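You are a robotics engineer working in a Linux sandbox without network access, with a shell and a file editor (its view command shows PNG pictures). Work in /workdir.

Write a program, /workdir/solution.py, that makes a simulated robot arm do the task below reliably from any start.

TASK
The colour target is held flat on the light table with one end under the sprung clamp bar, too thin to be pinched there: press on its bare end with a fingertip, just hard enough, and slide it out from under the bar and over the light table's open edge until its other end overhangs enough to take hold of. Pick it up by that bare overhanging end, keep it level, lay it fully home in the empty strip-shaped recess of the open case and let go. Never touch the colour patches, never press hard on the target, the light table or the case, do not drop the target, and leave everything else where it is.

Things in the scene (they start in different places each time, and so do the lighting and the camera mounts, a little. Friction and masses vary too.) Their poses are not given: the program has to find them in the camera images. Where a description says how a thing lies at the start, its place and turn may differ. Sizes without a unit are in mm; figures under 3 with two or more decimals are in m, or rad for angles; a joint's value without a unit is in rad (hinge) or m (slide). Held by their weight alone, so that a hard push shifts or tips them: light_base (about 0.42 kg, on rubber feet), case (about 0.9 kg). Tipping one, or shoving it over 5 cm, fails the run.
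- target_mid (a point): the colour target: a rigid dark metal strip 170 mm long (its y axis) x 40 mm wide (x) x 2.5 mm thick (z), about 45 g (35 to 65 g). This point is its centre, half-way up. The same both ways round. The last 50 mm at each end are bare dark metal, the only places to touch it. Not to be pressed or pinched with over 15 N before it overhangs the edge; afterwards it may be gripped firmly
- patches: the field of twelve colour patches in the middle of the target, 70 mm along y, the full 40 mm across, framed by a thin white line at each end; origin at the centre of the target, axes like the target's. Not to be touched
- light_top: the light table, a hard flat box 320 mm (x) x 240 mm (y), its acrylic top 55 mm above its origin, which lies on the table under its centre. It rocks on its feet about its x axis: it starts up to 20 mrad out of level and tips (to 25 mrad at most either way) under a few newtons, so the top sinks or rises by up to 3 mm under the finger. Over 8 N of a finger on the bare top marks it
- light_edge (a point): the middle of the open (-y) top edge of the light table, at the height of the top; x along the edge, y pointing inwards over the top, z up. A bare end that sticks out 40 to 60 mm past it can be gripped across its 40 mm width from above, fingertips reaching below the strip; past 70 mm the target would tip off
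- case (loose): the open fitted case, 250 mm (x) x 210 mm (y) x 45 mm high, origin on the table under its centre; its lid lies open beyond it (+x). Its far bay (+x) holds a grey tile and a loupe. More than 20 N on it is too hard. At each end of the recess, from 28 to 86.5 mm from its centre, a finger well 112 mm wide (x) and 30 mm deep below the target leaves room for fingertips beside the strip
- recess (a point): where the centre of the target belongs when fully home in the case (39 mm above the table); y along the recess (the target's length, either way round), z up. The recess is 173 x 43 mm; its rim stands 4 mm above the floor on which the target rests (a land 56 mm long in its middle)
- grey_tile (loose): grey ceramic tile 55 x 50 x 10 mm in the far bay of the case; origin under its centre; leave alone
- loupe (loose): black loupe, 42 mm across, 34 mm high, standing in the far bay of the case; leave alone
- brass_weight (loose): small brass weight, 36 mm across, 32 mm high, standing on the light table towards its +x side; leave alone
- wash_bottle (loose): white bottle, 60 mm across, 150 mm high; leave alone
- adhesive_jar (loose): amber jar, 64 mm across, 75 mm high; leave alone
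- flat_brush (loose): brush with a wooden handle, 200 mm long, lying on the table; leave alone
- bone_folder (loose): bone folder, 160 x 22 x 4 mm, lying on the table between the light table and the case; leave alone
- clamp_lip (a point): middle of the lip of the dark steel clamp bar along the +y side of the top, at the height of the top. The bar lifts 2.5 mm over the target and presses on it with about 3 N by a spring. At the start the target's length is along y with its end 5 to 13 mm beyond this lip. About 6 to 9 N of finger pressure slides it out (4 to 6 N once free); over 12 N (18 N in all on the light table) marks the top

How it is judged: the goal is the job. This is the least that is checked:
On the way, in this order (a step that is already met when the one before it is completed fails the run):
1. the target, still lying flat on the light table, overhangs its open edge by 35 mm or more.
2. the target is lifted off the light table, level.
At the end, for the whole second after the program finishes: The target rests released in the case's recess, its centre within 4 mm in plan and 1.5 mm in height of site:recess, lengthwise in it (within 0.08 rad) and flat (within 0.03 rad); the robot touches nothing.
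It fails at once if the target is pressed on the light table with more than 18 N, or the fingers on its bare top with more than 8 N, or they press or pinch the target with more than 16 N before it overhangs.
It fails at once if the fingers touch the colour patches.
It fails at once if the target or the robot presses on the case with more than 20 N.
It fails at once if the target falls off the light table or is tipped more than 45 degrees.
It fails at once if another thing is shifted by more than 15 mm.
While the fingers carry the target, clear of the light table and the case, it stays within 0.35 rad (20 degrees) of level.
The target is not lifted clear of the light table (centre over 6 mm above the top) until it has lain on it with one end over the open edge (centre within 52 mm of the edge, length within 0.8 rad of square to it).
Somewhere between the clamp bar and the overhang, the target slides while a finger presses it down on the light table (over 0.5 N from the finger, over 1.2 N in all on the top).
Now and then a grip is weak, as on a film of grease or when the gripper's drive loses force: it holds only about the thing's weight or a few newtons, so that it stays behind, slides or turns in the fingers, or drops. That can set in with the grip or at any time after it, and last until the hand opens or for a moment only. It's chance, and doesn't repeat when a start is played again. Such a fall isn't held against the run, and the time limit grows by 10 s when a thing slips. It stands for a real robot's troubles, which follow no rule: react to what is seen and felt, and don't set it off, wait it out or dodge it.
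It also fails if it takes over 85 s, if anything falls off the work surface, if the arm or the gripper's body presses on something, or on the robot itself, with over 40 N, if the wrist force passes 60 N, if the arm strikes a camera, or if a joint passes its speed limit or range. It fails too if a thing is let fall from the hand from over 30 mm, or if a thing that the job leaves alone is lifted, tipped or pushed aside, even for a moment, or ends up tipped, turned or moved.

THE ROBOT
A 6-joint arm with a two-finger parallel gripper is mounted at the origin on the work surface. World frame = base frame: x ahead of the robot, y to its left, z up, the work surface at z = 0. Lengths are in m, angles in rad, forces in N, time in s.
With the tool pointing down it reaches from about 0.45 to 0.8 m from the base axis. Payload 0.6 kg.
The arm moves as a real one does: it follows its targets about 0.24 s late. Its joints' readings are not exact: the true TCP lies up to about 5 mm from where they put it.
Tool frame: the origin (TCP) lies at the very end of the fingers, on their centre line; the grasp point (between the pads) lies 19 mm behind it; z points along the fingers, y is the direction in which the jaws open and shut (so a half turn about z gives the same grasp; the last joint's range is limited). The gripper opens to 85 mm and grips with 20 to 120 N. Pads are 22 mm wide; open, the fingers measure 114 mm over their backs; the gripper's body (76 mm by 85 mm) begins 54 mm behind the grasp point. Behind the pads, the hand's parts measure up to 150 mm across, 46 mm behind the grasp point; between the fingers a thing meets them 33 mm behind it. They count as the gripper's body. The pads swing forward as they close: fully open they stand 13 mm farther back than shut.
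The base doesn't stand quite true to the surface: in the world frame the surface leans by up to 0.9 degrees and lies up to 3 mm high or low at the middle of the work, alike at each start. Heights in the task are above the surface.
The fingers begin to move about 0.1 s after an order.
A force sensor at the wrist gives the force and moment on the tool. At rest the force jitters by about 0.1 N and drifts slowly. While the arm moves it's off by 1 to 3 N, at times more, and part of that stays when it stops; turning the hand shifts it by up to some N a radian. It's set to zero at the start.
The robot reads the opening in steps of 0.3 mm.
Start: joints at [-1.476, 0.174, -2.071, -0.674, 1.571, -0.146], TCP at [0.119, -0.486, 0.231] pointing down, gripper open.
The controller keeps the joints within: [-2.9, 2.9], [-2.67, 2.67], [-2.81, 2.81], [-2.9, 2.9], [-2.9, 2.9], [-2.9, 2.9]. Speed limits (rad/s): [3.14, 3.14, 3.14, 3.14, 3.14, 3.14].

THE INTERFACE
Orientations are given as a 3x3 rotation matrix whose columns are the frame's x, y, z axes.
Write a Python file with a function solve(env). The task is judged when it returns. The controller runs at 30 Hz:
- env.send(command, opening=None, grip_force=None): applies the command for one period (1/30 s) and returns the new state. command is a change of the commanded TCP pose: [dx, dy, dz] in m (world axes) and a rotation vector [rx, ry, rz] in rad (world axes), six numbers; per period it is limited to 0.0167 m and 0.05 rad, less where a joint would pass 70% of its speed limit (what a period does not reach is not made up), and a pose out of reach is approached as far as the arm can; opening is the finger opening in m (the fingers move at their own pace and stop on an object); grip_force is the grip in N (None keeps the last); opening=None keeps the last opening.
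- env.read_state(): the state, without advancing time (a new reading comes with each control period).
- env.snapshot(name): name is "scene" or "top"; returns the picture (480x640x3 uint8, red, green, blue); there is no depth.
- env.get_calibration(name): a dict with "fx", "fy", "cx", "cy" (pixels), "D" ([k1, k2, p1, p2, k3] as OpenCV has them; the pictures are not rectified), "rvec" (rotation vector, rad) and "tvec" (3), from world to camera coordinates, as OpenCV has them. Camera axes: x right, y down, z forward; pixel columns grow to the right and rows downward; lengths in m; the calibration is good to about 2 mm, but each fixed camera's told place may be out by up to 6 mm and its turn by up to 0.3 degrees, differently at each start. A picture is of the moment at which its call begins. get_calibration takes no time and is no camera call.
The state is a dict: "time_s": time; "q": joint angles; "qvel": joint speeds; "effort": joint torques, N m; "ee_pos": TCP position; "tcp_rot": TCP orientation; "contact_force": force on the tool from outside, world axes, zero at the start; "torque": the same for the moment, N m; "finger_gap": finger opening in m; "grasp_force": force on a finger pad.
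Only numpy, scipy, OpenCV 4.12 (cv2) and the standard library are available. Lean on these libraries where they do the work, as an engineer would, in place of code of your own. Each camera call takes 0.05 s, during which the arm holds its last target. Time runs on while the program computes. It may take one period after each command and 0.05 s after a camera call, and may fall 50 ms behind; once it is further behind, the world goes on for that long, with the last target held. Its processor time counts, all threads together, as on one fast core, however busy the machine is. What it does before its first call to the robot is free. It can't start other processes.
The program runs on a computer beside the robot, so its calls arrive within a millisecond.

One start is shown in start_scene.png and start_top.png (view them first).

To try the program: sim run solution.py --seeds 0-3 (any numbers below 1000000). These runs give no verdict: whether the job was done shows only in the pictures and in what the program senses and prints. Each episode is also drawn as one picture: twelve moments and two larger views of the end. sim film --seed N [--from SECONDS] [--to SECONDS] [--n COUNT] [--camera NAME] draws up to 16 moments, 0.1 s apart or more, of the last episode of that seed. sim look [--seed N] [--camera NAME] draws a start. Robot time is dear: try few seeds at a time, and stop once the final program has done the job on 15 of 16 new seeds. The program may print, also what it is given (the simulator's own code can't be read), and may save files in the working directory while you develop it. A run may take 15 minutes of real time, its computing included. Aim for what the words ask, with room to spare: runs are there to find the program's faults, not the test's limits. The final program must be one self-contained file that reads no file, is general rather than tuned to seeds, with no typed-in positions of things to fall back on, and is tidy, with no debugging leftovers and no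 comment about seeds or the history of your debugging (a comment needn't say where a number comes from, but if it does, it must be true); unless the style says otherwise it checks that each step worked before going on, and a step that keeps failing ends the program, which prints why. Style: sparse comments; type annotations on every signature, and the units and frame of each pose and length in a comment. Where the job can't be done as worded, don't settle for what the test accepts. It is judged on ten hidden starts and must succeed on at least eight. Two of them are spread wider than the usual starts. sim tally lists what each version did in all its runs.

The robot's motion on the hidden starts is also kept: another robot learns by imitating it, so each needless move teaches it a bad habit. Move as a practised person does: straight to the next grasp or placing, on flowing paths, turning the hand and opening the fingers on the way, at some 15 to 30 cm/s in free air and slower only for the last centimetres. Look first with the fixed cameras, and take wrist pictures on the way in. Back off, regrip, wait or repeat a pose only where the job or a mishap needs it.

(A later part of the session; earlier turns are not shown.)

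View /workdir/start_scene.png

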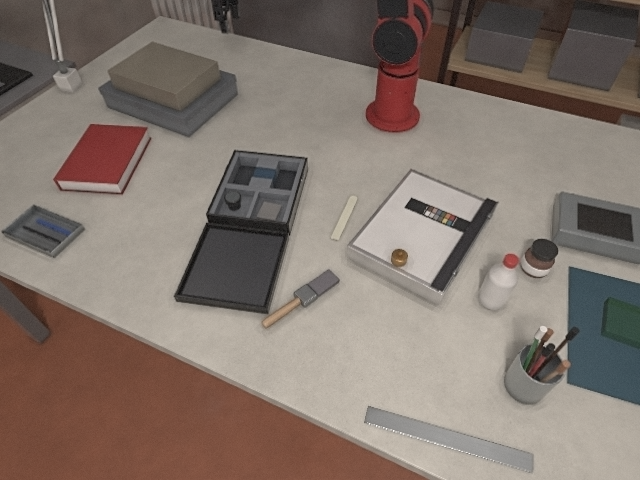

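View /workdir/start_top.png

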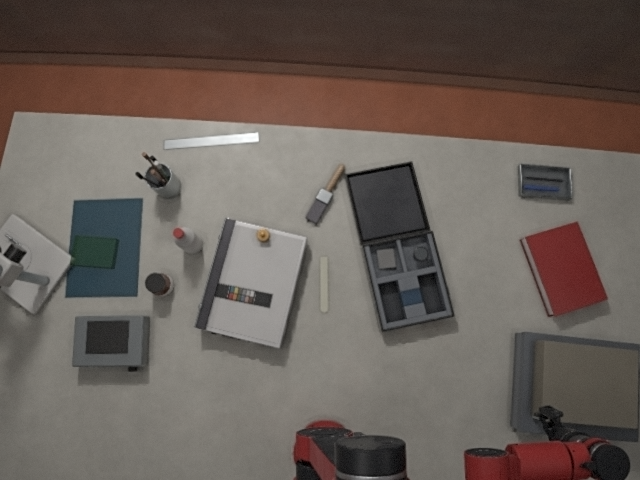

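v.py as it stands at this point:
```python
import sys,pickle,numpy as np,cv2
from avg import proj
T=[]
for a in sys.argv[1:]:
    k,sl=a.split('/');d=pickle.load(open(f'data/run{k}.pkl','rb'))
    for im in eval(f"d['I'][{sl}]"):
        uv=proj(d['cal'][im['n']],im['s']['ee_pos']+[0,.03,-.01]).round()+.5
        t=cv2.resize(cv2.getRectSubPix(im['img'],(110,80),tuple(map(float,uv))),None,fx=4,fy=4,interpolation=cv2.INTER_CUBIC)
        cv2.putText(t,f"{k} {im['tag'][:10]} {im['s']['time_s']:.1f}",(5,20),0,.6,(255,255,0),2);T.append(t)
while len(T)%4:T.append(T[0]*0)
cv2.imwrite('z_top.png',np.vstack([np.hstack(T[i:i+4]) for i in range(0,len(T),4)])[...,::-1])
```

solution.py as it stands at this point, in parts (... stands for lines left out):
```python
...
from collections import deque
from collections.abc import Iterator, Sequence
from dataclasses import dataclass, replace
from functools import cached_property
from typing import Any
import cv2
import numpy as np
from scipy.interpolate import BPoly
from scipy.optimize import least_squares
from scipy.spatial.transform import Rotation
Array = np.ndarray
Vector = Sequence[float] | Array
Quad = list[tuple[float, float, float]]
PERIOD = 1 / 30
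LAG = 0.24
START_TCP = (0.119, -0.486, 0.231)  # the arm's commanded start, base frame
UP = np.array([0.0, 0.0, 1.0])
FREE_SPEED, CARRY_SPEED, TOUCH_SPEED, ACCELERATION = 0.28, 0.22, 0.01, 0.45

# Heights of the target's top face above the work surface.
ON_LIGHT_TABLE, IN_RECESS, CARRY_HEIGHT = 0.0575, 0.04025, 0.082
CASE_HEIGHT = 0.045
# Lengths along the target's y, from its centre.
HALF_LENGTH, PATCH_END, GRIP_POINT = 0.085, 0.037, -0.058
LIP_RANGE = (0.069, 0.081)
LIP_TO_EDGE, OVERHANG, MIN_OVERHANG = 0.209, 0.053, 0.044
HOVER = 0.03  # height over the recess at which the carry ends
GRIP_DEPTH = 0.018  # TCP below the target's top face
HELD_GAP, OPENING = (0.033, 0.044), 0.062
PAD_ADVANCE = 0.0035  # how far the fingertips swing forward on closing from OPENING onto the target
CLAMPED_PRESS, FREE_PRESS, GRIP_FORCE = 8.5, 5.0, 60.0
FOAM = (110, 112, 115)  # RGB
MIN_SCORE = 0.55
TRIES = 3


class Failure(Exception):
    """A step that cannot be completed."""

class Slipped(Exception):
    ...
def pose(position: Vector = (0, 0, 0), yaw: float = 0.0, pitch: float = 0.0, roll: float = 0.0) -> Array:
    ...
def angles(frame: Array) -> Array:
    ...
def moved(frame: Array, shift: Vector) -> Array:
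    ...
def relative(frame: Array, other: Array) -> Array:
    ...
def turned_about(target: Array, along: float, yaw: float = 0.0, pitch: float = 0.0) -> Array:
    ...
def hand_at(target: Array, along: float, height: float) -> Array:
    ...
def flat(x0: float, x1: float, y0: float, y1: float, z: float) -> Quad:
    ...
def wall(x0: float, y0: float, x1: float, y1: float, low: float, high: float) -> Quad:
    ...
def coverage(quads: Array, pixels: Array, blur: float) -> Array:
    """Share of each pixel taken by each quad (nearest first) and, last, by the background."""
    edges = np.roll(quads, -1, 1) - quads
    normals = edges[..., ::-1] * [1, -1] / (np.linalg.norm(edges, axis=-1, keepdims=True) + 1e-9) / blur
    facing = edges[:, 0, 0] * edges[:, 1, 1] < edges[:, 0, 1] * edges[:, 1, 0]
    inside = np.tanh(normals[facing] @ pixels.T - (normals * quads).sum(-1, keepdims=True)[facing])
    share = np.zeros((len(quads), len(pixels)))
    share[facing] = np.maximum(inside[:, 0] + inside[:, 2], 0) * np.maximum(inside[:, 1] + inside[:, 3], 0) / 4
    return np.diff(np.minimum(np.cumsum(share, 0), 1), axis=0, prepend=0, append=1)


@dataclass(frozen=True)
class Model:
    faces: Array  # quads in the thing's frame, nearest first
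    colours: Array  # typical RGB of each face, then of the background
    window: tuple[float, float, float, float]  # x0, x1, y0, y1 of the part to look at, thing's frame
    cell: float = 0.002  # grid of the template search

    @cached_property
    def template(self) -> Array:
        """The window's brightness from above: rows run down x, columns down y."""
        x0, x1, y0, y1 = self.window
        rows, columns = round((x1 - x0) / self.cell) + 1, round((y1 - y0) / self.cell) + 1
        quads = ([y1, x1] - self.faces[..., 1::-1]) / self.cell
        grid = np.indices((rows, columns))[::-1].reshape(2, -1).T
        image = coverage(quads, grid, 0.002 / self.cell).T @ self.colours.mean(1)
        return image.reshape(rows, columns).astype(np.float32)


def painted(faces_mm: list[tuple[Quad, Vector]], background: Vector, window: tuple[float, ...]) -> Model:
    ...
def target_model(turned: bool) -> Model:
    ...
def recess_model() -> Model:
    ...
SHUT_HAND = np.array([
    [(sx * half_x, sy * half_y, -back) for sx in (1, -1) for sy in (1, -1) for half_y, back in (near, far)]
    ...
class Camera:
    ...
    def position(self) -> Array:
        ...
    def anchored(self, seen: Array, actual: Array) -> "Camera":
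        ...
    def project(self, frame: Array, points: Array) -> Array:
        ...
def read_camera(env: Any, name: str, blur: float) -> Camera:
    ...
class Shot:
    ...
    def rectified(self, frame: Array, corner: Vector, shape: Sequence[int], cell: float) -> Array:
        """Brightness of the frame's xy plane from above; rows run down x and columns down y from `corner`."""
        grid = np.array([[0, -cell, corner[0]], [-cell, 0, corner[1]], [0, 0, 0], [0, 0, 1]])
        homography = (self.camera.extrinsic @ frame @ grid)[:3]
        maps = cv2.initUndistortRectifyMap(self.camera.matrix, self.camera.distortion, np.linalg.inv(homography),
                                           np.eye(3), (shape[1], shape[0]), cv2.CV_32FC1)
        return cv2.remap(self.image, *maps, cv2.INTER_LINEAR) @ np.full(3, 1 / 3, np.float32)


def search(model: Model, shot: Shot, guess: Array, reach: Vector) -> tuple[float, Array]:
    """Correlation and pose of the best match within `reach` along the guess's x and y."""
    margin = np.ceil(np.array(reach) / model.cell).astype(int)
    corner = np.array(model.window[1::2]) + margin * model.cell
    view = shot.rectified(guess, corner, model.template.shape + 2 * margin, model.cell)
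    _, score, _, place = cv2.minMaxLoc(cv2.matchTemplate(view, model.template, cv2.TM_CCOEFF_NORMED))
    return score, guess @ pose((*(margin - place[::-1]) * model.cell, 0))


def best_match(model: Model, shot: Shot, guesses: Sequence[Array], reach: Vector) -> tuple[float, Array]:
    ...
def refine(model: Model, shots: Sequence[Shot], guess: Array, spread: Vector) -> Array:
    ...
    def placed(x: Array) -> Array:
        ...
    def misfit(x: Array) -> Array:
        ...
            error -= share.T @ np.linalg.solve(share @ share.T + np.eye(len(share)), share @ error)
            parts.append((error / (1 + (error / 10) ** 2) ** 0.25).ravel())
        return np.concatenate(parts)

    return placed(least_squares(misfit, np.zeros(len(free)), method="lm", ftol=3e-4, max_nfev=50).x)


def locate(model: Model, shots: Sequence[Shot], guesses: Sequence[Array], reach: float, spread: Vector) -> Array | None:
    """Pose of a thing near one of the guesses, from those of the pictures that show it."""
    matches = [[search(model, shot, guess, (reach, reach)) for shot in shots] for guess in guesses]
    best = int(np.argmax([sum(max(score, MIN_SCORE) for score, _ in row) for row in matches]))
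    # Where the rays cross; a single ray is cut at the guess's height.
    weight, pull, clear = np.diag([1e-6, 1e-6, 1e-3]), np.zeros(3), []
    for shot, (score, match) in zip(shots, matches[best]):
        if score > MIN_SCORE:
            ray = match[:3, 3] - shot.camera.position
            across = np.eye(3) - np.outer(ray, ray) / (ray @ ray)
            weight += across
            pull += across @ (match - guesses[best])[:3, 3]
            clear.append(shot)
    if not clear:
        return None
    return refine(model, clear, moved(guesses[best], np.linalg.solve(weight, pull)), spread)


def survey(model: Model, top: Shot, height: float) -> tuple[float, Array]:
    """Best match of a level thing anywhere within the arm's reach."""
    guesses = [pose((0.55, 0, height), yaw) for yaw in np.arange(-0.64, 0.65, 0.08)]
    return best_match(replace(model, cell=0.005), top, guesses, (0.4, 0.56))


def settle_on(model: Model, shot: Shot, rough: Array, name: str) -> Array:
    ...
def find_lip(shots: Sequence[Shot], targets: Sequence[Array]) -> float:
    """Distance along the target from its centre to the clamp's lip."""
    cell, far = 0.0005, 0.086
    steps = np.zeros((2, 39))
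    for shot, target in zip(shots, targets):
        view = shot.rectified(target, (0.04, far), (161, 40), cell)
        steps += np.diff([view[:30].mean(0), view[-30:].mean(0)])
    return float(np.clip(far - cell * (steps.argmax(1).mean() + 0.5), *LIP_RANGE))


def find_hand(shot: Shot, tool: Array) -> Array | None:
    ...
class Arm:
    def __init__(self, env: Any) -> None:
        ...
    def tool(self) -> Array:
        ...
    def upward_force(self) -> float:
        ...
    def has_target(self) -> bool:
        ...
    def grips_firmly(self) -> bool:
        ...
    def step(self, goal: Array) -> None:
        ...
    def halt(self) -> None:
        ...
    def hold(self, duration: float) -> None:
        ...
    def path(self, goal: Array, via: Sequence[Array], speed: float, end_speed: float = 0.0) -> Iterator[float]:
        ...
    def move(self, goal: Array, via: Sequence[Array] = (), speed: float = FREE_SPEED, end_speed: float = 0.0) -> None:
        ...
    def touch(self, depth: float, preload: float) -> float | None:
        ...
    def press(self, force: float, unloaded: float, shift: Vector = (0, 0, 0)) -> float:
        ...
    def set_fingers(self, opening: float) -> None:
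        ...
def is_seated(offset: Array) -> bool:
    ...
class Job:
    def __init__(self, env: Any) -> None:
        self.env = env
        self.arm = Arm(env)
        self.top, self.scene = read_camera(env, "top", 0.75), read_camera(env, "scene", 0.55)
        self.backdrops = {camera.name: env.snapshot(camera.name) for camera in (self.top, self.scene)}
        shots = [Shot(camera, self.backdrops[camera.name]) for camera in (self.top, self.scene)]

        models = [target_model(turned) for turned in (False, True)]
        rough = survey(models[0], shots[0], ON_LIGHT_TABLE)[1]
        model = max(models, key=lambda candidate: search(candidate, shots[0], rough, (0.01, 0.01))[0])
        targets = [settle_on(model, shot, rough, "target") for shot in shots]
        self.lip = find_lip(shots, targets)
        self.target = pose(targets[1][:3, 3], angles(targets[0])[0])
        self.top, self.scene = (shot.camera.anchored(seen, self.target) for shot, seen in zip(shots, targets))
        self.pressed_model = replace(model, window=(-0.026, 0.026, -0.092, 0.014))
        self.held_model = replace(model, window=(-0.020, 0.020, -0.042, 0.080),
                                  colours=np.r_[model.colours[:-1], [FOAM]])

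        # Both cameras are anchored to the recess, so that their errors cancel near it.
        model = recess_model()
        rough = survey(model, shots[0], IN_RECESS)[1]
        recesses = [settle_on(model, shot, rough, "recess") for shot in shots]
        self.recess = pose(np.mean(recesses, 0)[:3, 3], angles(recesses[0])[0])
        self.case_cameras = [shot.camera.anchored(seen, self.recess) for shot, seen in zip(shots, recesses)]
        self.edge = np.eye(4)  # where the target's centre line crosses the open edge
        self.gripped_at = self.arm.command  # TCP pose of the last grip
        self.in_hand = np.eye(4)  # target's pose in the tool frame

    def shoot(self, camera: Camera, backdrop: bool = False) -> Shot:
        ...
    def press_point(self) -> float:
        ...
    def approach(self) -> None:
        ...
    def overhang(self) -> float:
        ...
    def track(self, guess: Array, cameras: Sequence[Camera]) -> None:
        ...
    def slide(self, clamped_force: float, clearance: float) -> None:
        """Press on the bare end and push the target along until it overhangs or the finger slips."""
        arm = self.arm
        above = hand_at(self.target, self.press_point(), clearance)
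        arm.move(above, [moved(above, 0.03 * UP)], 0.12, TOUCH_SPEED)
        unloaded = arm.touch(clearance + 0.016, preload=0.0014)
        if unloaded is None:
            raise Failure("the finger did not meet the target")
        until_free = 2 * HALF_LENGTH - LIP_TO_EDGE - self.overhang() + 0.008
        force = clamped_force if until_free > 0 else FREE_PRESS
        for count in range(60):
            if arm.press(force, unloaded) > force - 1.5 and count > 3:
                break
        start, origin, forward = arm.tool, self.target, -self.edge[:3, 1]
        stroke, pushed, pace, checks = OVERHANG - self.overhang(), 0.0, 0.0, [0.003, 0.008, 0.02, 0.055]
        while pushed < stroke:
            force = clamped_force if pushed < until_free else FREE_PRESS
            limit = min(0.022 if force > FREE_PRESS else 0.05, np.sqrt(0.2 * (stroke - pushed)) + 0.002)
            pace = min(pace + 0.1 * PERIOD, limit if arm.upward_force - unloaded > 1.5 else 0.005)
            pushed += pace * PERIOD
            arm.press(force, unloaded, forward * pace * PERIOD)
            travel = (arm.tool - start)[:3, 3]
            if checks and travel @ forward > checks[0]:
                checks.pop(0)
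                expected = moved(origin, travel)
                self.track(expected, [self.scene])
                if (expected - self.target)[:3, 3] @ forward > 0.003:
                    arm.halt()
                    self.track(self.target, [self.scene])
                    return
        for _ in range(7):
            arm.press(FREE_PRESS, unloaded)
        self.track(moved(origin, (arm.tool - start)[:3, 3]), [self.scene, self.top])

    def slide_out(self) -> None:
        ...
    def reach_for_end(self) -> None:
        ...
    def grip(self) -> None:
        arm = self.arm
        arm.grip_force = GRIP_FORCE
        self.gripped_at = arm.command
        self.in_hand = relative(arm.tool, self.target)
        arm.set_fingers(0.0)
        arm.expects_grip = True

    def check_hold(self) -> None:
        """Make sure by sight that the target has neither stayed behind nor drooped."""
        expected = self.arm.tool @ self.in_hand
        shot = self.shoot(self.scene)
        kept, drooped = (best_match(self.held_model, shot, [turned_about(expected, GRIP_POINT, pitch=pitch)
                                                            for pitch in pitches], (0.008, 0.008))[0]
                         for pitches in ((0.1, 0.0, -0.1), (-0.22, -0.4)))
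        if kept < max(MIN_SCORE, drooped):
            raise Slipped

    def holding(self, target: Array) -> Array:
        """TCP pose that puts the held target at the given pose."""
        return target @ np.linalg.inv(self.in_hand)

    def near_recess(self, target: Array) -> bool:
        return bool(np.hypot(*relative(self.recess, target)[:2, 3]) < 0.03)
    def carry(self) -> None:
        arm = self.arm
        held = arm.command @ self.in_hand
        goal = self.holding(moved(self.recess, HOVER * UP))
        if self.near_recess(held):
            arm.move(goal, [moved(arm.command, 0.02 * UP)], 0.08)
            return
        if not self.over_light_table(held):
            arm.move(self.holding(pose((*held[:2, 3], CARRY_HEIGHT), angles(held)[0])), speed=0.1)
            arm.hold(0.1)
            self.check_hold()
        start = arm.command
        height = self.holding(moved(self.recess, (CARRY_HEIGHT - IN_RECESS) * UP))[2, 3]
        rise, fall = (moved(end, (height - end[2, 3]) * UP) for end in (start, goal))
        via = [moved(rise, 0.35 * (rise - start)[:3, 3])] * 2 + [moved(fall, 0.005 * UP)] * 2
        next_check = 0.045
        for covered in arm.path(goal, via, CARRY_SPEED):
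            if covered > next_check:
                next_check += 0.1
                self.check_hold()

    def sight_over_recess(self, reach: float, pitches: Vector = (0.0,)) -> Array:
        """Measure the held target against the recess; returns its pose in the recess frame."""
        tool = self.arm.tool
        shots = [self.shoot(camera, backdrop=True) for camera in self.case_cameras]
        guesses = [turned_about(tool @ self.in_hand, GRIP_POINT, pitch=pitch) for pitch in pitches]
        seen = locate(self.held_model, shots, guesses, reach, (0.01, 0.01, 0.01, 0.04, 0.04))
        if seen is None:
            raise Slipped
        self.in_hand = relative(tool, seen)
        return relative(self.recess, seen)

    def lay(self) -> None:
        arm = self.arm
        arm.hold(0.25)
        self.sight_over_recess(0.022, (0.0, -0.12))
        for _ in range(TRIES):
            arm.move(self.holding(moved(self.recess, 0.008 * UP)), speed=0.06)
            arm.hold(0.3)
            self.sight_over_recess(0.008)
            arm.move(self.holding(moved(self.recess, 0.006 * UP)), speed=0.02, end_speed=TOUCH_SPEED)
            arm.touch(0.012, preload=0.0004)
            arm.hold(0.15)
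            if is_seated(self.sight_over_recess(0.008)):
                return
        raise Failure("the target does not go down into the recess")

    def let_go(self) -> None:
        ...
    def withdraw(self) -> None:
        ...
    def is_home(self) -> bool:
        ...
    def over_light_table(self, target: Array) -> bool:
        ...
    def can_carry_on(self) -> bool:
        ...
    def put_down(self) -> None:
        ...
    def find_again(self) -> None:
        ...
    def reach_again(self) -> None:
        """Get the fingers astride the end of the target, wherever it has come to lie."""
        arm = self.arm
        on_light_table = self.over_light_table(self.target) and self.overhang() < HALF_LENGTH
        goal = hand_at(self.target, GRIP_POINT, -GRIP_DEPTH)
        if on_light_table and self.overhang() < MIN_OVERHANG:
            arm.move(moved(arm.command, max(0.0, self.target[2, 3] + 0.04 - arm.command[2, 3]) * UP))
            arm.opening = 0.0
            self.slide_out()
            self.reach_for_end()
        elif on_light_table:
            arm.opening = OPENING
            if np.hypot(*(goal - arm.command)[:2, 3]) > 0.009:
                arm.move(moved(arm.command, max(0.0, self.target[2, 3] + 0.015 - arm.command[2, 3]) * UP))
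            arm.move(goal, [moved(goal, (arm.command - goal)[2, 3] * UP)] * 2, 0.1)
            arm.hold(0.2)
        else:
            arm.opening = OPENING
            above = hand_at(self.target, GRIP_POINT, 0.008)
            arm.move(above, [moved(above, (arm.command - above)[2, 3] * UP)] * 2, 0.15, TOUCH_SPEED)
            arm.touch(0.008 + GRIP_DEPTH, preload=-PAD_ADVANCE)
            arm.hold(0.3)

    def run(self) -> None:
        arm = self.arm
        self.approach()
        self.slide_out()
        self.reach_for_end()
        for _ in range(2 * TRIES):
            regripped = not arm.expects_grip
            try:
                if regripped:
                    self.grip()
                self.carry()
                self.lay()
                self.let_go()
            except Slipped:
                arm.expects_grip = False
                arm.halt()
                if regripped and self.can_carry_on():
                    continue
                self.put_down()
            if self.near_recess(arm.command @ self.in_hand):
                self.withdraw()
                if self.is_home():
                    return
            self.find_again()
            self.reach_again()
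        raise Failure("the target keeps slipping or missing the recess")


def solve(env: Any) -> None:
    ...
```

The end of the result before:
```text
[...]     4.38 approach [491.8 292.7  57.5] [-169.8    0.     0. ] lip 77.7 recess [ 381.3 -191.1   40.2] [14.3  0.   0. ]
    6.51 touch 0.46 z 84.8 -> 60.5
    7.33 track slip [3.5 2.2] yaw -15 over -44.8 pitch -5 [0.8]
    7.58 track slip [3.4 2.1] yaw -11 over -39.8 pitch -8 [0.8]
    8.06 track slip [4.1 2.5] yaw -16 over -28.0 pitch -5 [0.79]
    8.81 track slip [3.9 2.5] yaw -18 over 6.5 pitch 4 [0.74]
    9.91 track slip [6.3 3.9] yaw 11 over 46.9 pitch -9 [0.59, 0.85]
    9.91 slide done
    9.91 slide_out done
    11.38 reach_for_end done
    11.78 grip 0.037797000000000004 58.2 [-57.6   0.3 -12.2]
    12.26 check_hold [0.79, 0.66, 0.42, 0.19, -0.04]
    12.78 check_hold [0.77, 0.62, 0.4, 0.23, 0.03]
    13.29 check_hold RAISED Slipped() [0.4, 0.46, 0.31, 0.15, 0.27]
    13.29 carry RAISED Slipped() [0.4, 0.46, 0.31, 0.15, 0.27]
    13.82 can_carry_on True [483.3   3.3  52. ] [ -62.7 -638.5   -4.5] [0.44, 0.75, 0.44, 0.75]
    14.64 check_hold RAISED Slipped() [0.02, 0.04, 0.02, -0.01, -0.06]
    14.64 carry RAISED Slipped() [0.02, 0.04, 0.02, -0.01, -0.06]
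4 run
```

```bash
cd /workdir; k=$(ls -t data/run*.pkl | sed 's/.*run//;s/.pkl//' | head -4); echo $k; k11=$(python3 -c "
import pickle;print(f\"{abs(pickle.load(open('data/start11.pkl','rb'))['top']['cal']['tvec'][0]):.6f}\"[2:])"); echo $k11; python3 v.py 027384/7:15 $k11/-8:; sim film --seed 11 --from 12.5 --to 15.7 --n 16
```

View /workdir/z_top.png

```text
027384 092175 053859 076563
033664
picture: /workdir/pics/part_1_11.png
Traceback (most recent call last):
  File "/workdir/v.py", line 5, in <module>
    k,sl=a.split('/');d=pickle.load(open(f'data/run{k}.pkl','rb'))
                                    ~~~~^^^^^^^^^^^^^^^^^^^^^^^^^
FileNotFoundError: [Errno 2] No such file or directory: 'data/run033664.pkl'
```

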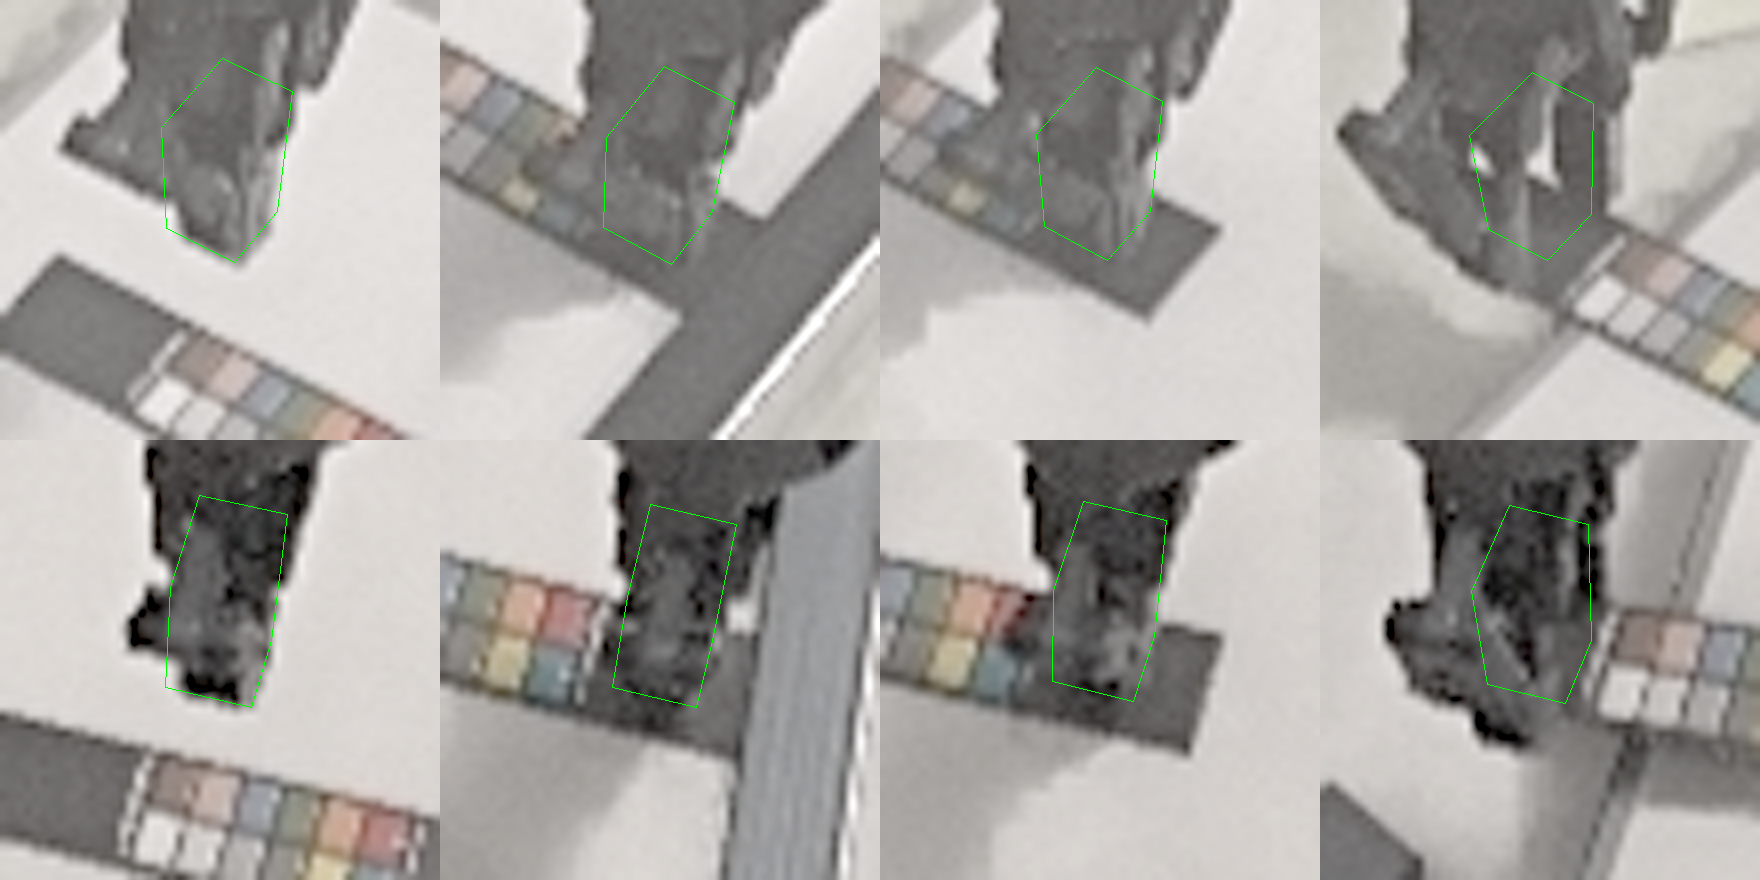

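```bash
cd /workdir; python3 v.py 027384/7:19 092175/8:12
```

View /workdir/z_top.png

View /workdir/pics/part_1_11.png

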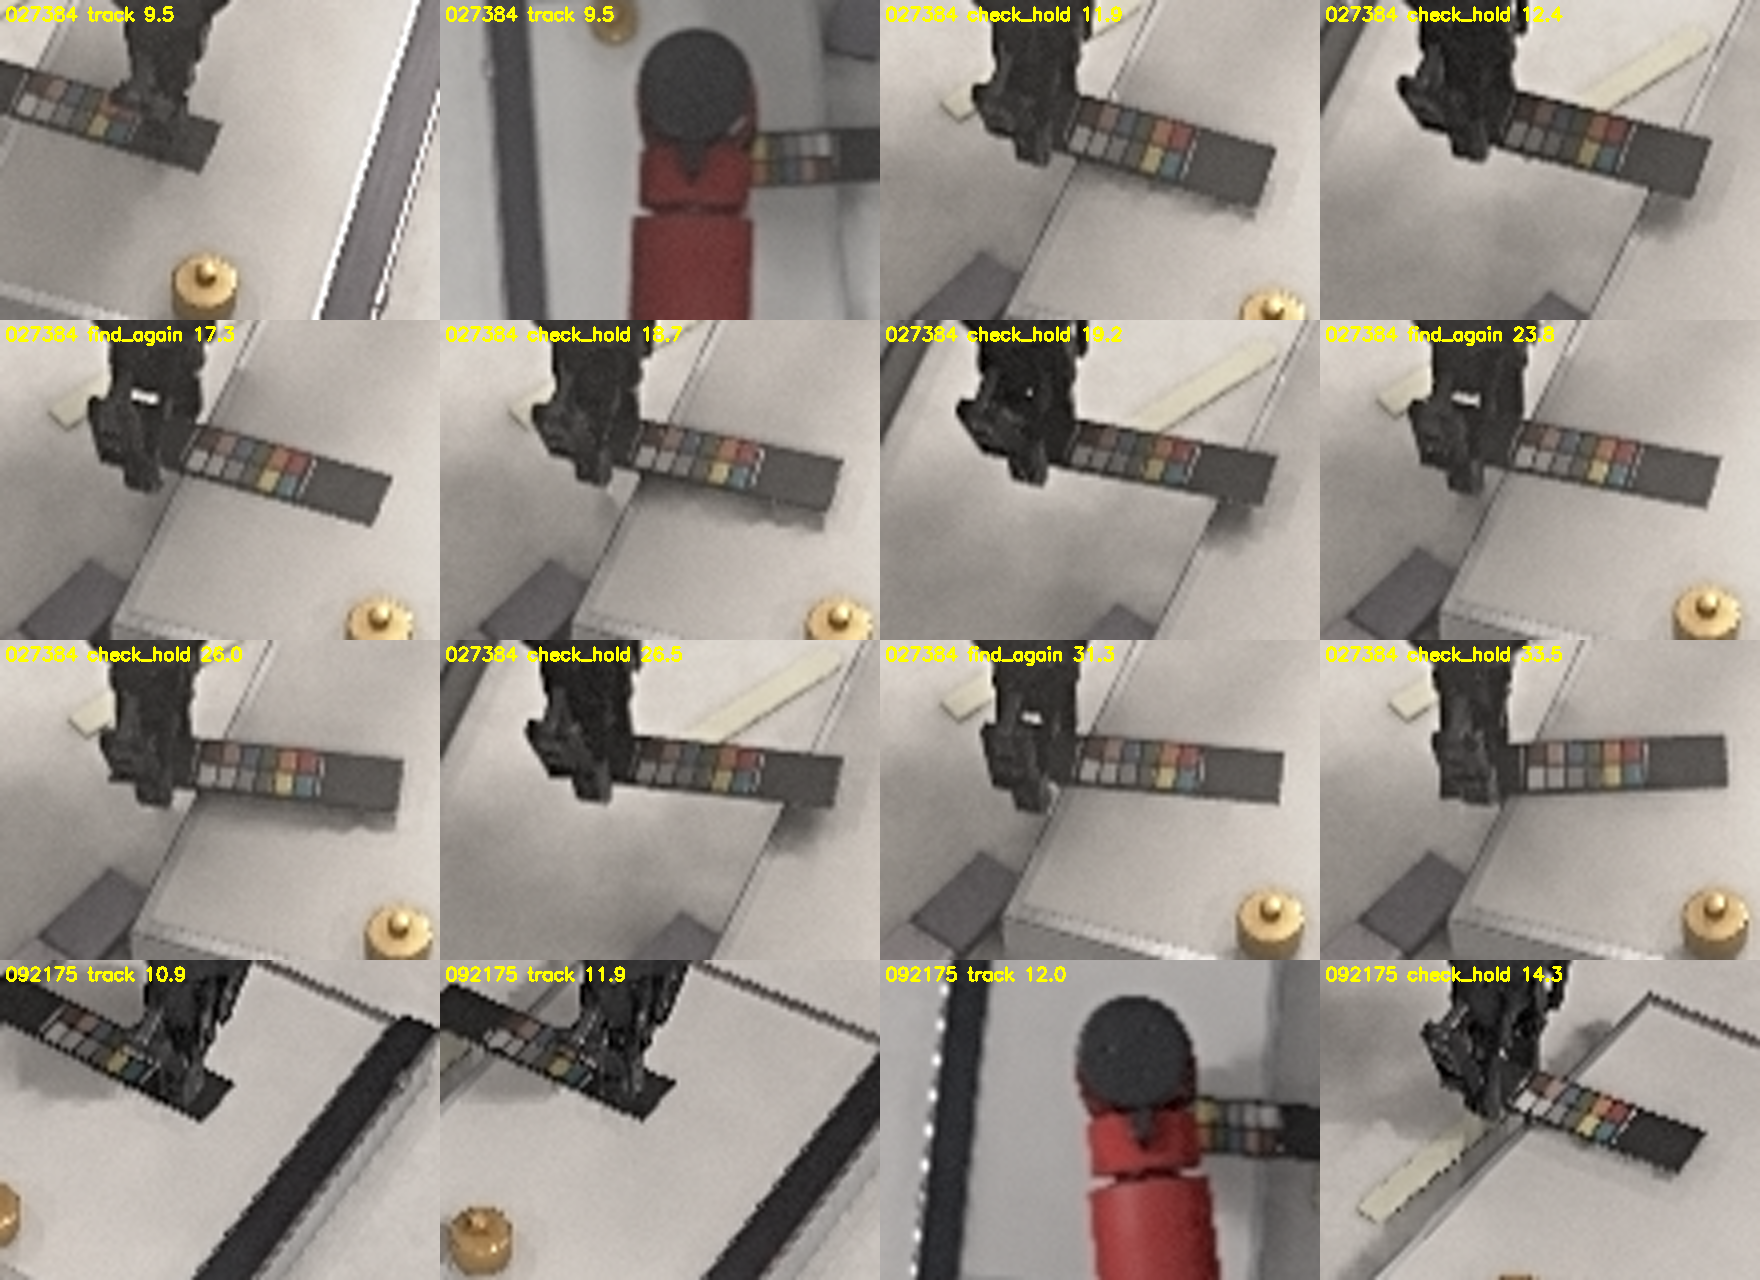

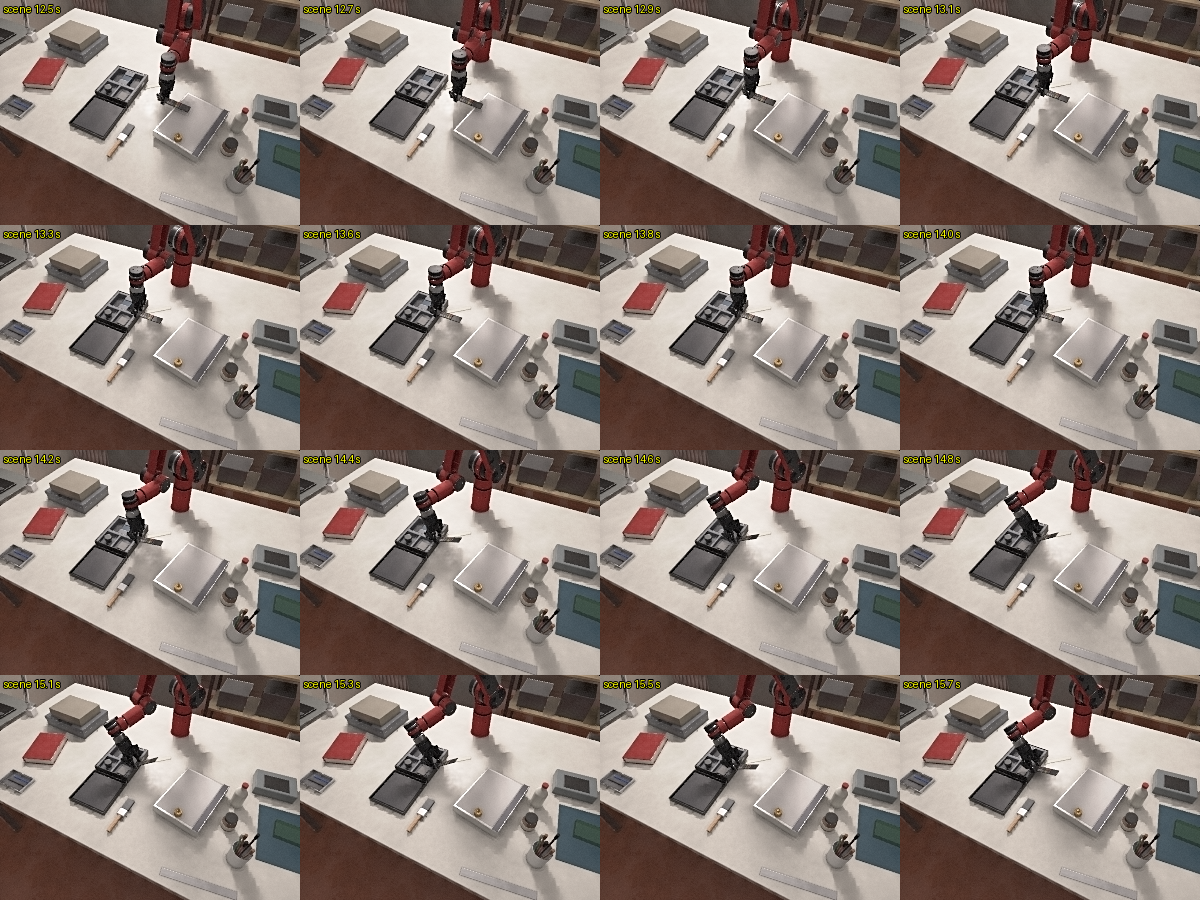

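```bash
cd /workdir; cat > feat.py <<'E'
import solution as S,pickle,numpy as np,cv2,sys,glob
from dataclasses import replace
np.set_printoptions(precision=2,suppress=True,linewidth=220)
m=S.target_model(False);m=replace(m,colours=np.r_[m.colours[:-1],[S.FOAM]])
def tmpl(w,cell=.002):
    x0,x1,y0,y1=w;r,c=round((x1-x0)/cell)+1,round((y1-y0)/cell)+1
    return (S.coverage(([y1,x1]-m.faces[...,1::-1])/cell,np.indices((r,c))[::-1].reshape(2,-1).T,.9).T@m.colours).reshape(r,c,3).astype('f4')
def rect(cam,img,fr,corner,shape,cell=.002):
    g=np.array([[0,-cell,corner[0]],[-cell,0,corner[1]],[0,0,0],[0,0,1]])
    return cv2.remap(img,*cv2.initUndistortRectifyMap(cam.matrix,cam.distortion,np.linalg.inv((cam.extrinsic@fr@g)[:3]),np.eye(3),shape[::-1],cv2.CV_32FC1),1).astype('f4')
def feats(a):
    L=a.mean(2);g=np.log(L+5)
    return [L,cv2.GaussianBlur(g,(0,0),.6)-cv2.GaussianBlur(g,(0,0),2.5),(a[...,0]-a[...,2]),(a[...,0]-a[...,1]),(a[...,0]-a[...,2])/(a.sum(2)+30),(a[...,0]-a[...,1])/(a.sum(2)+30)]
W=(-.018,.018,-.042,.06);Tf=feats(tmpl(W))
combos=np.array([[1,0,0,0,0,0],[0,1,0,0,0,0],[0,0,0,0,.5,.5],[0,.5,.25,.25,0,0],[0,.5,0,0,.25,.25],[.25,.35,0,0,.2,.2]])
for f in sorted(glob.glob('data/run*.pkl')):
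    d=pickle.load(open(f,'rb'))
    class Env:
        def get_calibration(s,n):return d['cal'][n]
    for im in d['I']:
        if im['tag'] not in('check_hold','sight_over_recess') or im['s']['time_s']>34:continue
        cam=S.read_camera(Env(),im['n'],.5);t=S.pose(im['s']['ee_pos']);t[:3,:3]=im['s']['tcp_rot']
        g=t@S.pose((-.058,0,-.012),-np.pi/2,np.pi);R=[]
        for y in np.arange(-.12,.2,.04):
            V=feats(rect(cam,im['img'],S.turned_about(g,-.058,yaw=y),(W[1]+.04,W[3]+.04),(Tf[0].shape[0]+40,Tf[0].shape[1]+40)))
            R.append([cv2.matchTemplate(v,t_,cv2.TM_CCOEFF_NORMED) for v,t_ in zip(V,Tf)])
        R=np.einsum('ck,ykij->cyij',combos,np.array(R));y,i,j=np.unravel_index(R[4].argmax(),R[4].shape)
        best=R[:,:,max(i-1,0):i+2,max(j-1,0):j+2].max((1,2,3));R2=R.copy();R2[:,:,max(i-5,0):i+6,max(j-3,0):j+4]=-1
        print(f[8:14],im['n'][:3],round(im['s']['time_s'],1),round(-.12+.04*y,2),(20-i)*2,(20-j)*2,best,R2.max((1,2,3)))
E
OPENBLAS_NUM_THREADS=1 python3 feat.py
```

```text
027384 sce 11.9 0.0 2 -8 [0.73 0.67 0.89 0.77 0.77 0.76] [0.4  0.47 0.86 0.57 0.58 0.54]
027384 sce 12.4 0.0 0 -10 [0.6  0.72 0.87 0.8  0.79 0.74] [0.54 0.47 0.85 0.56 0.55 0.5 ]
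027384 sce 18.7 0.08 2 -6 [0.73 0.82 0.9  0.87 0.86 0.83] [0.38 0.46 0.84 0.57 0.55 0.5 ]
027384 sce 19.2 0.08 2 -6 [0.62 0.73 0.9  0.81 0.81 0.76] [0.54 0.46 0.84 0.56 0.54 0.44]
027384 sce 26.0 0.08 2 -6 [0.76 0.81 0.9  0.86 0.85 0.83] [0.43 0.47 0.84 0.59 0.57 0.52]
027384 sce 26.5 0.08 2 -6 [0.62 0.74 0.89 0.82 0.82 0.77] [0.55 0.47 0.84 0.55 0.53 0.44]
027384 sce 33.5 0.16 10 -4 [0.8  0.78 0.9  0.85 0.84 0.83] [0.45 0.46 0.85 0.61 0.59 0.55]
053859 sce 15.6 0.08 -8 -14 [0.95 0.8  0.91 0.86 0.85 0.88] [0.56 0.44 0.85 0.57 0.55 0.56]
053859 sce 16.1 0.08 -8 -14 [0.93 0.81 0.9  0.86 0.86 0.87] [0.52 0.48 0.85 0.58 0.57 0.56]
053859 sce 16.6 0.08 -10 -14 [0.93 0.8  0.9  0.85 0.85 0.87] [0.52 0.43 0.84 0.55 0.53 0.53]
053859 sce 17.1 0.08 -10 -14 [0.94 0.69 0.9  0.8  0.79 0.83] [0.69 0.32 0.81 0.58 0.56 0.6 ]
053859 sce 17.7 0.08 -10 -12 [0.92 0.67 0.87 0.77 0.76 0.8 ] [0.75 0.4  0.82 0.62 0.6  0.65]
053859 top 18.2 0.08 4 -10 [0.92 0.73 0.69 0.7  0.68 0.72] [0.74 0.46 0.68 0.44 0.42 0.5 ]
053859 sce 18.2 0.08 -12 -12 [0.93 0.68 0.87 0.78 0.77 0.81] [0.71 0.39 0.81 0.57 0.55 0.6 ]
053859 top 19.1 0.08 4 -10 [0.92 0.78 0.63 0.68 0.67 0.72] [0.75 0.43 0.68 0.45 0.44 0.51]
053859 sce 19.1 0.08 -10 -12 [0.94 0.73 0.88 0.8  0.8  0.82] [0.76 0.39 0.84 0.61 0.6  0.65]
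053859 top 20.3 0.08 4 -10 [0.93 0.8  0.61 0.68 0.67 0.72] [0.76 0.43 0.67 0.45 0.43 0.51]
053859 sce 20.4 0.08 -14 -14 [0.9  0.72 0.87 0.8  0.79 0.82] [0.65 0.37 0.79 0.54 0.52 0.56]
076563 sce 12.7 0.04 2 -10 [0.93 0.8  0.91 0.85 0.84 0.86] [0.62 0.45 0.86 0.57 0.54 0.57]
076563 sce 13.3 0.08 2 -10 [0.91 0.78 0.92 0.86 0.85 0.87] [0.62 0.47 0.85 0.56 0.53 0.51]
076563 sce 13.9 0.08 2 -8 [0.91 0.74 0.91 0.83 0.82 0.85] [0.52 0.44 0.84 0.55 0.53 0.51]
076563 sce 14.4 0.08 4 -8 [0.9  0.72 0.91 0.82 0.81 0.83] [0.68 0.4  0.8  0.63 0.6  0.63]
076563 top 15.5 0.12 -4 4 [0.86 0.69 0.71 0.74 0.68 0.7 ] [0.79 0.54 0.62 0.61 0.53 0.6 ]
076563 sce 15.6 0.08 4 -6 [0.86 0.62 0.87 0.75 0.74 0.77] [0.69 0.4  0.81 0.6  0.57 0.6 ]
076563 top 16.3 0.08 -8 2 [0.86 0.78 0.59 0.73 0.66 0.7 ] [0.71 0.52 0.67 0.56 0.47 0.53]
076563 sce 16.3 0.08 4 -6 [0.86 0.65 0.87 0.77 0.76 0.79] [0.68 0.42 0.82 0.56 0.54 0.58]
076563 top 17.6 0.08 -8 2 [0.89 0.79 0.62 0.76 0.68 0.73] [0.74 0.46 0.68 0.54 0.46 0.52]
076563 sce 17.7 0.08 2 -8 [0.85 0.68 0.88 0.79 0.78 0.8 ] [0.63 0.42 0.82 0.56 0.53 0.56]
092175 sce 14.3 0.12 2 -4 [0.91 0.75 0.86 0.82 0.8  0.83] [0.68 0.43 0.83 0.63 0.6  0.63]
092175 sce 14.8 0.08 0 -2 [0.94 0.82 0.88 0.86 0.85 0.87] [0.64 0.43 0.83 0.58 0.55 0.55]
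092175 sce 15.4 0.12 2 -2 [0.9  0.73 0.87 0.81 0.8  0.83] [0.59 0.41 0.85 0.59 0.57 0.58]
092175 sce 15.8 0.08 2 0 [0.94 0.68 0.89 0.78 0.78 0.81] [0.71 0.37 0.84 0.61 0.6  0.63]
092175 top 16.8 0.12 4 -12 [0.94 0.73 0.7  0.7  0.69 0.75] [0.75 0.4  0.62 0.45 0.44 0.52]
092175 sce 16.8 0.12 6 0 [0.9  0.62 0.86 0.74 0.74 0.78] [0.84 0.52 0.84 0.68 0.66 0.71]
092175 top 17.6 0.12 4 -12 [0.94 0.78 0.69 0.71 0.71 0.76] [0.74 0.43 0.64 0.45 0.44 0.52]
092175 sce 17.7 0.12 4 0 [0.9  0.71 0.86 0.79 0.78 0.81] [0.8  0.46 0.81 0.65 0.62 0.67]
092175 top 18.9 0.12 4 -12 [0.94 0.82 0.64 0.71 0.7  0.75] [0.74 0.44 0.61 0.42 0.42 0.5 ]
092175 sce 18.9 0.12 2 0 [0.9  0.72 0.87 0.8  0.79 0.82] [0.77 0.42 0.81 0.63 0.61 0.66]
092175 top 19.5 0.12 4 -12 [0.94 0.78 0.57 0.66 0.65 0.71] [0.76 0.41 0.57 0.41 0.4  0.49]
092175 sce 19.6 0.12 4 0 [0.91 0.75 0.87 0.82 0.81 0.83] [0.8  0.48 0.83 0.67 0.65 0.69]
092175 top 20.8 0.12 4 -12 [0.94 0.77 0.6  0.67 0.66 0.72] [0.75 0.42 0.59 0.42 0.41 0.49]
092175 sce 20.8 0.12 0 0 [0.91 0.73 0.86 0.8  0.79 0.82] [0.74 0.43 0.81 0.59 0.57 0.61]
```

```bash
cd /workdir; python3 - <<'E'
s=open('solution.py').read()
def rep(a,b):
    global s
    assert s.count(a)==1,(a,s.count(a));s=s.replace(a,b)
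rep('''
    @cached_property
    def template(self) -> Array:
        """The window's brightness from above: rows run down x, columns down y."""''','''    by_pattern: bool = False  # match on fine detail and hue, which survive the hand's shadow

    def features(self, image: Array) -> list[Array]:
        brightness = image @ np.full(3, 1 / 3, np.float32)
        if not self.by_pattern:
            return [brightness]
        level = np.log(brightness + 5)
        detail = cv2.GaussianBlur(level, (0, 0), 0.6) - cv2.GaussianBlur(level, (0, 0), 2.5)
        return [detail, image @ np.float32([1, -0.4, -0.6])]

    @cached_property
    def templates(self) -> list[Array]:
        """Features of the window from above: rows run down x, columns down y."""''')
rep('''0.002 / self.cell).T @ self.colours.mean(1)
        return image.reshape(rows, columns).astype(np.float32)''','''0.002 / self.cell).T @ self.colours
        return self.features(image.reshape(rows, columns, 3).astype(np.float32))''')
rep('''"""Brightness of the frame's xy''','''"""The frame's xy''')
rep(" @ np.full(3, 1 / 3, np.float32)\n\n\ndef search",".astype(np.float32)\n\n\ndef search")
rep("(161, 40), cell)","(161, 40), cell).mean(2)")
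rep('''model.template.shape + 2 * margin, model.cell)
    _, score, _, place = cv2.minMaxLoc(cv2.matchTemplate(view, model.template, cv2.TM_CCOEFF_NORMED))
''','''model.templates[0].shape + 2 * margin, model.cell)
    scores = [cv2.matchTemplate(*pair, cv2.TM_CCOEFF_NORMED) for pair in zip(model.features(view), model.templates)]
    _, score, _, place = cv2.minMaxLoc(np.mean(scores, 0))
''')
a=s.index("def locate(");b=s.index("def survey(")
s=s[:a]+'''def crossing(cameras: Sequence[Camera], points: Sequence[Array], near: Array) -> Array:
    """Where the cameras' rays through the points meet; a single ray is cut at the height of `near`."""
    weight, pull = np.diag([1e-6, 1e-6, 1e-3]), np.zeros(3)
    for camera, point in zip(cameras, points):
        ray = point - camera.position
        across = np.eye(3) - np.outer(ray, ray) / (ray @ ray)
        weight += across
        pull += across @ (point - near)
    return near + np.linalg.solve(weight, pull)


def locate(model: Model, shots: Sequence[Shot], guesses: Sequence[Array], reach: float, spread: Vector) -> Array | None:
    """Pose of a thing near one of the guesses. The first picture must show it; a second is used if it does."""
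    score, match = best_match(model, shots[0], guesses, (reach, reach))
    if score < MIN_SCORE:
        return None
    for shot in shots[1:]:
        score, other = search(model, shot, match, (1.5 * reach, 1.5 * reach))
        cameras = [shots[0].camera, shot.camera]
        centre = crossing(cameras, [match[:3, 3], other[:3, 3]], match[:3, 3])
        miss = np.linalg.norm(crossing(cameras[1:], [other[:3, 3]], centre) - centre)
        if score > MIN_SCORE and miss < 0.004:
            return refine(model, shots, moved(match, centre - match[:3, 3]), spread)
    return refine(model, shots[:1], match, spread)


'''+s[b:]
rep("MIN_SCORE = 0.55","MIN_SCORE = 0.5")
rep("0.085, 0.037, -0.058","0.085, 0.039, -0.058")
rep("(-0.026, 0.026, -0.092, 0.014))","(-0.026, 0.026, -0.092, 0.014), by_pattern=True)")
rep('''window=(-0.020, 0.020, -0.042, 0.080),
''','''window=(-0.020, 0.020, -0.042, 0.070), by_pattern=True,
''')
a=s.index("        # Both cameras are anchored to the recess");b=s.index("        self.edge = np.eye(4)")
s=s[:a]+'''        model = recess_model()
        rough = survey(model, shots[0], IN_RECESS)[1]
        # The recess as each camera sees it, in that camera's frame.
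        self.recess_views = {shot.camera.name: shot.camera.extrinsic @ settle_on(model, shot, rough, "recess")
                             for shot in shots}
        self.recess = rough
        self.case_cameras = [self.scene, self.top]
'''+s[b:]
rep('''    def holding(self''','''    def fix_recess(self) -> None:
        """Place the recess by the registered cameras and anchor both to it, so their errors cancel there."""
        cameras = [self.scene, self.top]
        views = [relative(camera.extrinsic, self.recess_views[camera.name]) for camera in cameras]
        centre = crossing(cameras, [view[:3, 3] for view in views], views[1][:3, 3])
        self.recess = pose(centre, angles(views[1])[0])
        self.case_cameras = [camera.anchored(view, self.recess) for camera, view in zip(cameras, views)]

    def holding(self''')
rep('''        self.slide_out()
        self.reach_for_end()
        for _''','''        self.slide_out()
        self.fix_recess()
        self.reach_for_end()
        for _''')
rep('''        start, origin, forward''','''        lying = self.target
        self.track(lying, [self.scene])
        self.edge = moved(self.edge, (self.target - lying)[:3, 3])
        start, origin, forward''')
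rep("[0.003, 0.008, 0.02, 0.055]","[0.003, 0.009, 0.04]")
a=s.index("        shot = self.shoot(self.scene)\n        kept");b=s.index("    def fix_recess")
s=s[:a]+'''        guesses = [turned_about(expected, GRIP_POINT, pitch=pitch) for pitch in (0.0, -0.15, -0.3)]
        seen = locate(self.held_model, [self.shoot(self.scene)], guesses, 0.012, (0.01, 0.01, 0, 0, 0.1))
        if seen is None or angles(relative(expected, seen))[1] < -0.1:
            raise Slipped

'''+s[b:]
open('solution.py','w').write(s)
E
cat > bias.py <<'E'
import solution as S,pickle,numpy as np,cv2,sys,glob,time
np.set_printoptions(precision=1,suppress=True,linewidth=220)
sc=[];os_=S.search
def s2(*a):
    r=os_(*a);sc.append(round(r[0],2));return r
S.search=s2
for f in sorted(glob.glob('data/run*.pkl')):
    d=pickle.load(open(f,'rb'));I=d['I'];Q=[]
    class Env:
        st=I[0]['s']
        def get_calibration(s,n):return d['cal'][n]
        def read_state(s):return s.st
        def snapshot(s,n):
            im=[i for i in Q if i['n']==n][0];return im['img']
    e=Env();Q[:]=I[:2];j=S.Job(e);t0=j.target.copy()
    e.st=I[2]['s'];Q[:]=[I[2]];t=j.arm.tool;seen=S.find_hand(j.shoot(j.scene,True),t);j.top,j.scene=(c.anchored(seen,t) for c in(j.top,j.scene))
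    tr=[i for i in I if i['tag']=='track' and i['s']['time_s']<14];Q[:]=tr[-2:][::-1];e.st=[i for i in Q if i['n']=='scene'][0]['s'];t=j.arm.tool
    j.track(t@S.pose((.055,0,0),-np.pi/2,np.pi),[j.scene,j.top] if Q[0]['n']=='top' else[j.scene]);print(f,'slide end',j.target[:3,3]*1e3,S.angles(j.target)*1e3,sc[-2:],'rel tool',S.relative(t,j.target)[:3,3]*1e3)
    tg=S.pose((*j.target[:2,3],t[2,3]),S.angles(j.target)[0]);g=[l for l in d['L'] if l['tag']=='grip'][11];e.st=g;ih=S.relative(j.arm.tool,tg)
    for im in [i for i in I if i['tag']=='check_hold'][:3]:
        e.st=im['s'];Q[:]=[im];ex=j.arm.tool@ih;sc.clear();t=time.time()
        r=S.locate(j.held_model,[j.shoot(j.scene)],[S.turned_about(ex,-.058,pitch=p) for p in(0,-.15,-.3)],.012,(.01,.01,0,.1,0))
        r=S.relative(ex,r);print('   grip pt',(r@[0,-.058,0,1])[:3]*1e3+[0,58,0],S.angles(r)*1e3,sc,round(time.time()-t,3))
E
OPENBLAS_NUM_THREADS=1 python3 bias.py
```

```text
data/run027384.pkl slide end [549.5  20.1  63.6] [89.4 -5.6 -5.2] [0.8, 0.88] rel tool [53.8 -6.3 -0.4]
   grip pt [10.7 -0.8 -0. ] [25.  0.  0.] [0.72, 0.67, 0.52] 0.072
   grip pt [12.3 -0.8  0. ] [24.7  0.   0. ] [0.72, 0.66, 0.5] 0.08
   grip pt [10.7  1.1 -0. ] [86.4  0.   0. ] [0.71, 0.56, 0.47] 0.153
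data/run053859.pkl slide end [601.9  25.4  61.2] [-193.8   -0.8   -4.5] [0.6, 0.8] rel tool [53.4  5.6 -0.2]
   grip pt [ 5.6 -1.7  0. ] [47.3  0.   0. ] [0.81, 0.64, 0.51] 0.088
   grip pt [ 4.8 -2.  -0. ] [49.9  0.   0. ] [0.8, 0.59, 0.51] 0.068
   grip pt [ 3.9 -1.7  0. ] [52.  0.  0.] [0.77, 0.55, 0.43] 0.072
data/run076563.pkl slide end [671.5  92.3  61.3] [141.7  -6.   -4.5] [0.88, 0.89] rel tool [54.8 -3.4 -0.4]
   grip pt [ 7.  -1.3  0. ] [68.3  0.   0. ] [0.79, 0.6, 0.52] 0.102
   grip pt [ 8.  -0.1  0. ] [71.5  0.   0. ] [0.74, 0.58, 0.49] 0.101
   grip pt [8.6 1.2 0. ] [72.6  0.   0. ] [0.74, 0.55, 0.49] 0.095
data/run092175.pkl slide end [442.9  35.8  62.6] [-158.7   10.9   -3.1] [0.74, 0.83] rel tool [55.8  2.4  0.5]
   grip pt [10.6  0.3  0. ] [90.  0.  0.] [0.74, 0.55, 0.45] 0.082
   grip pt [9.8 1.2 0. ] [77.8  0.   0. ] [0.69, 0.52, 0.41] 0.089
   grip pt [10.6  2.2 -0. ] [97.1  0.   0. ] [0.68, 0.51, 0.39] 0.069
```

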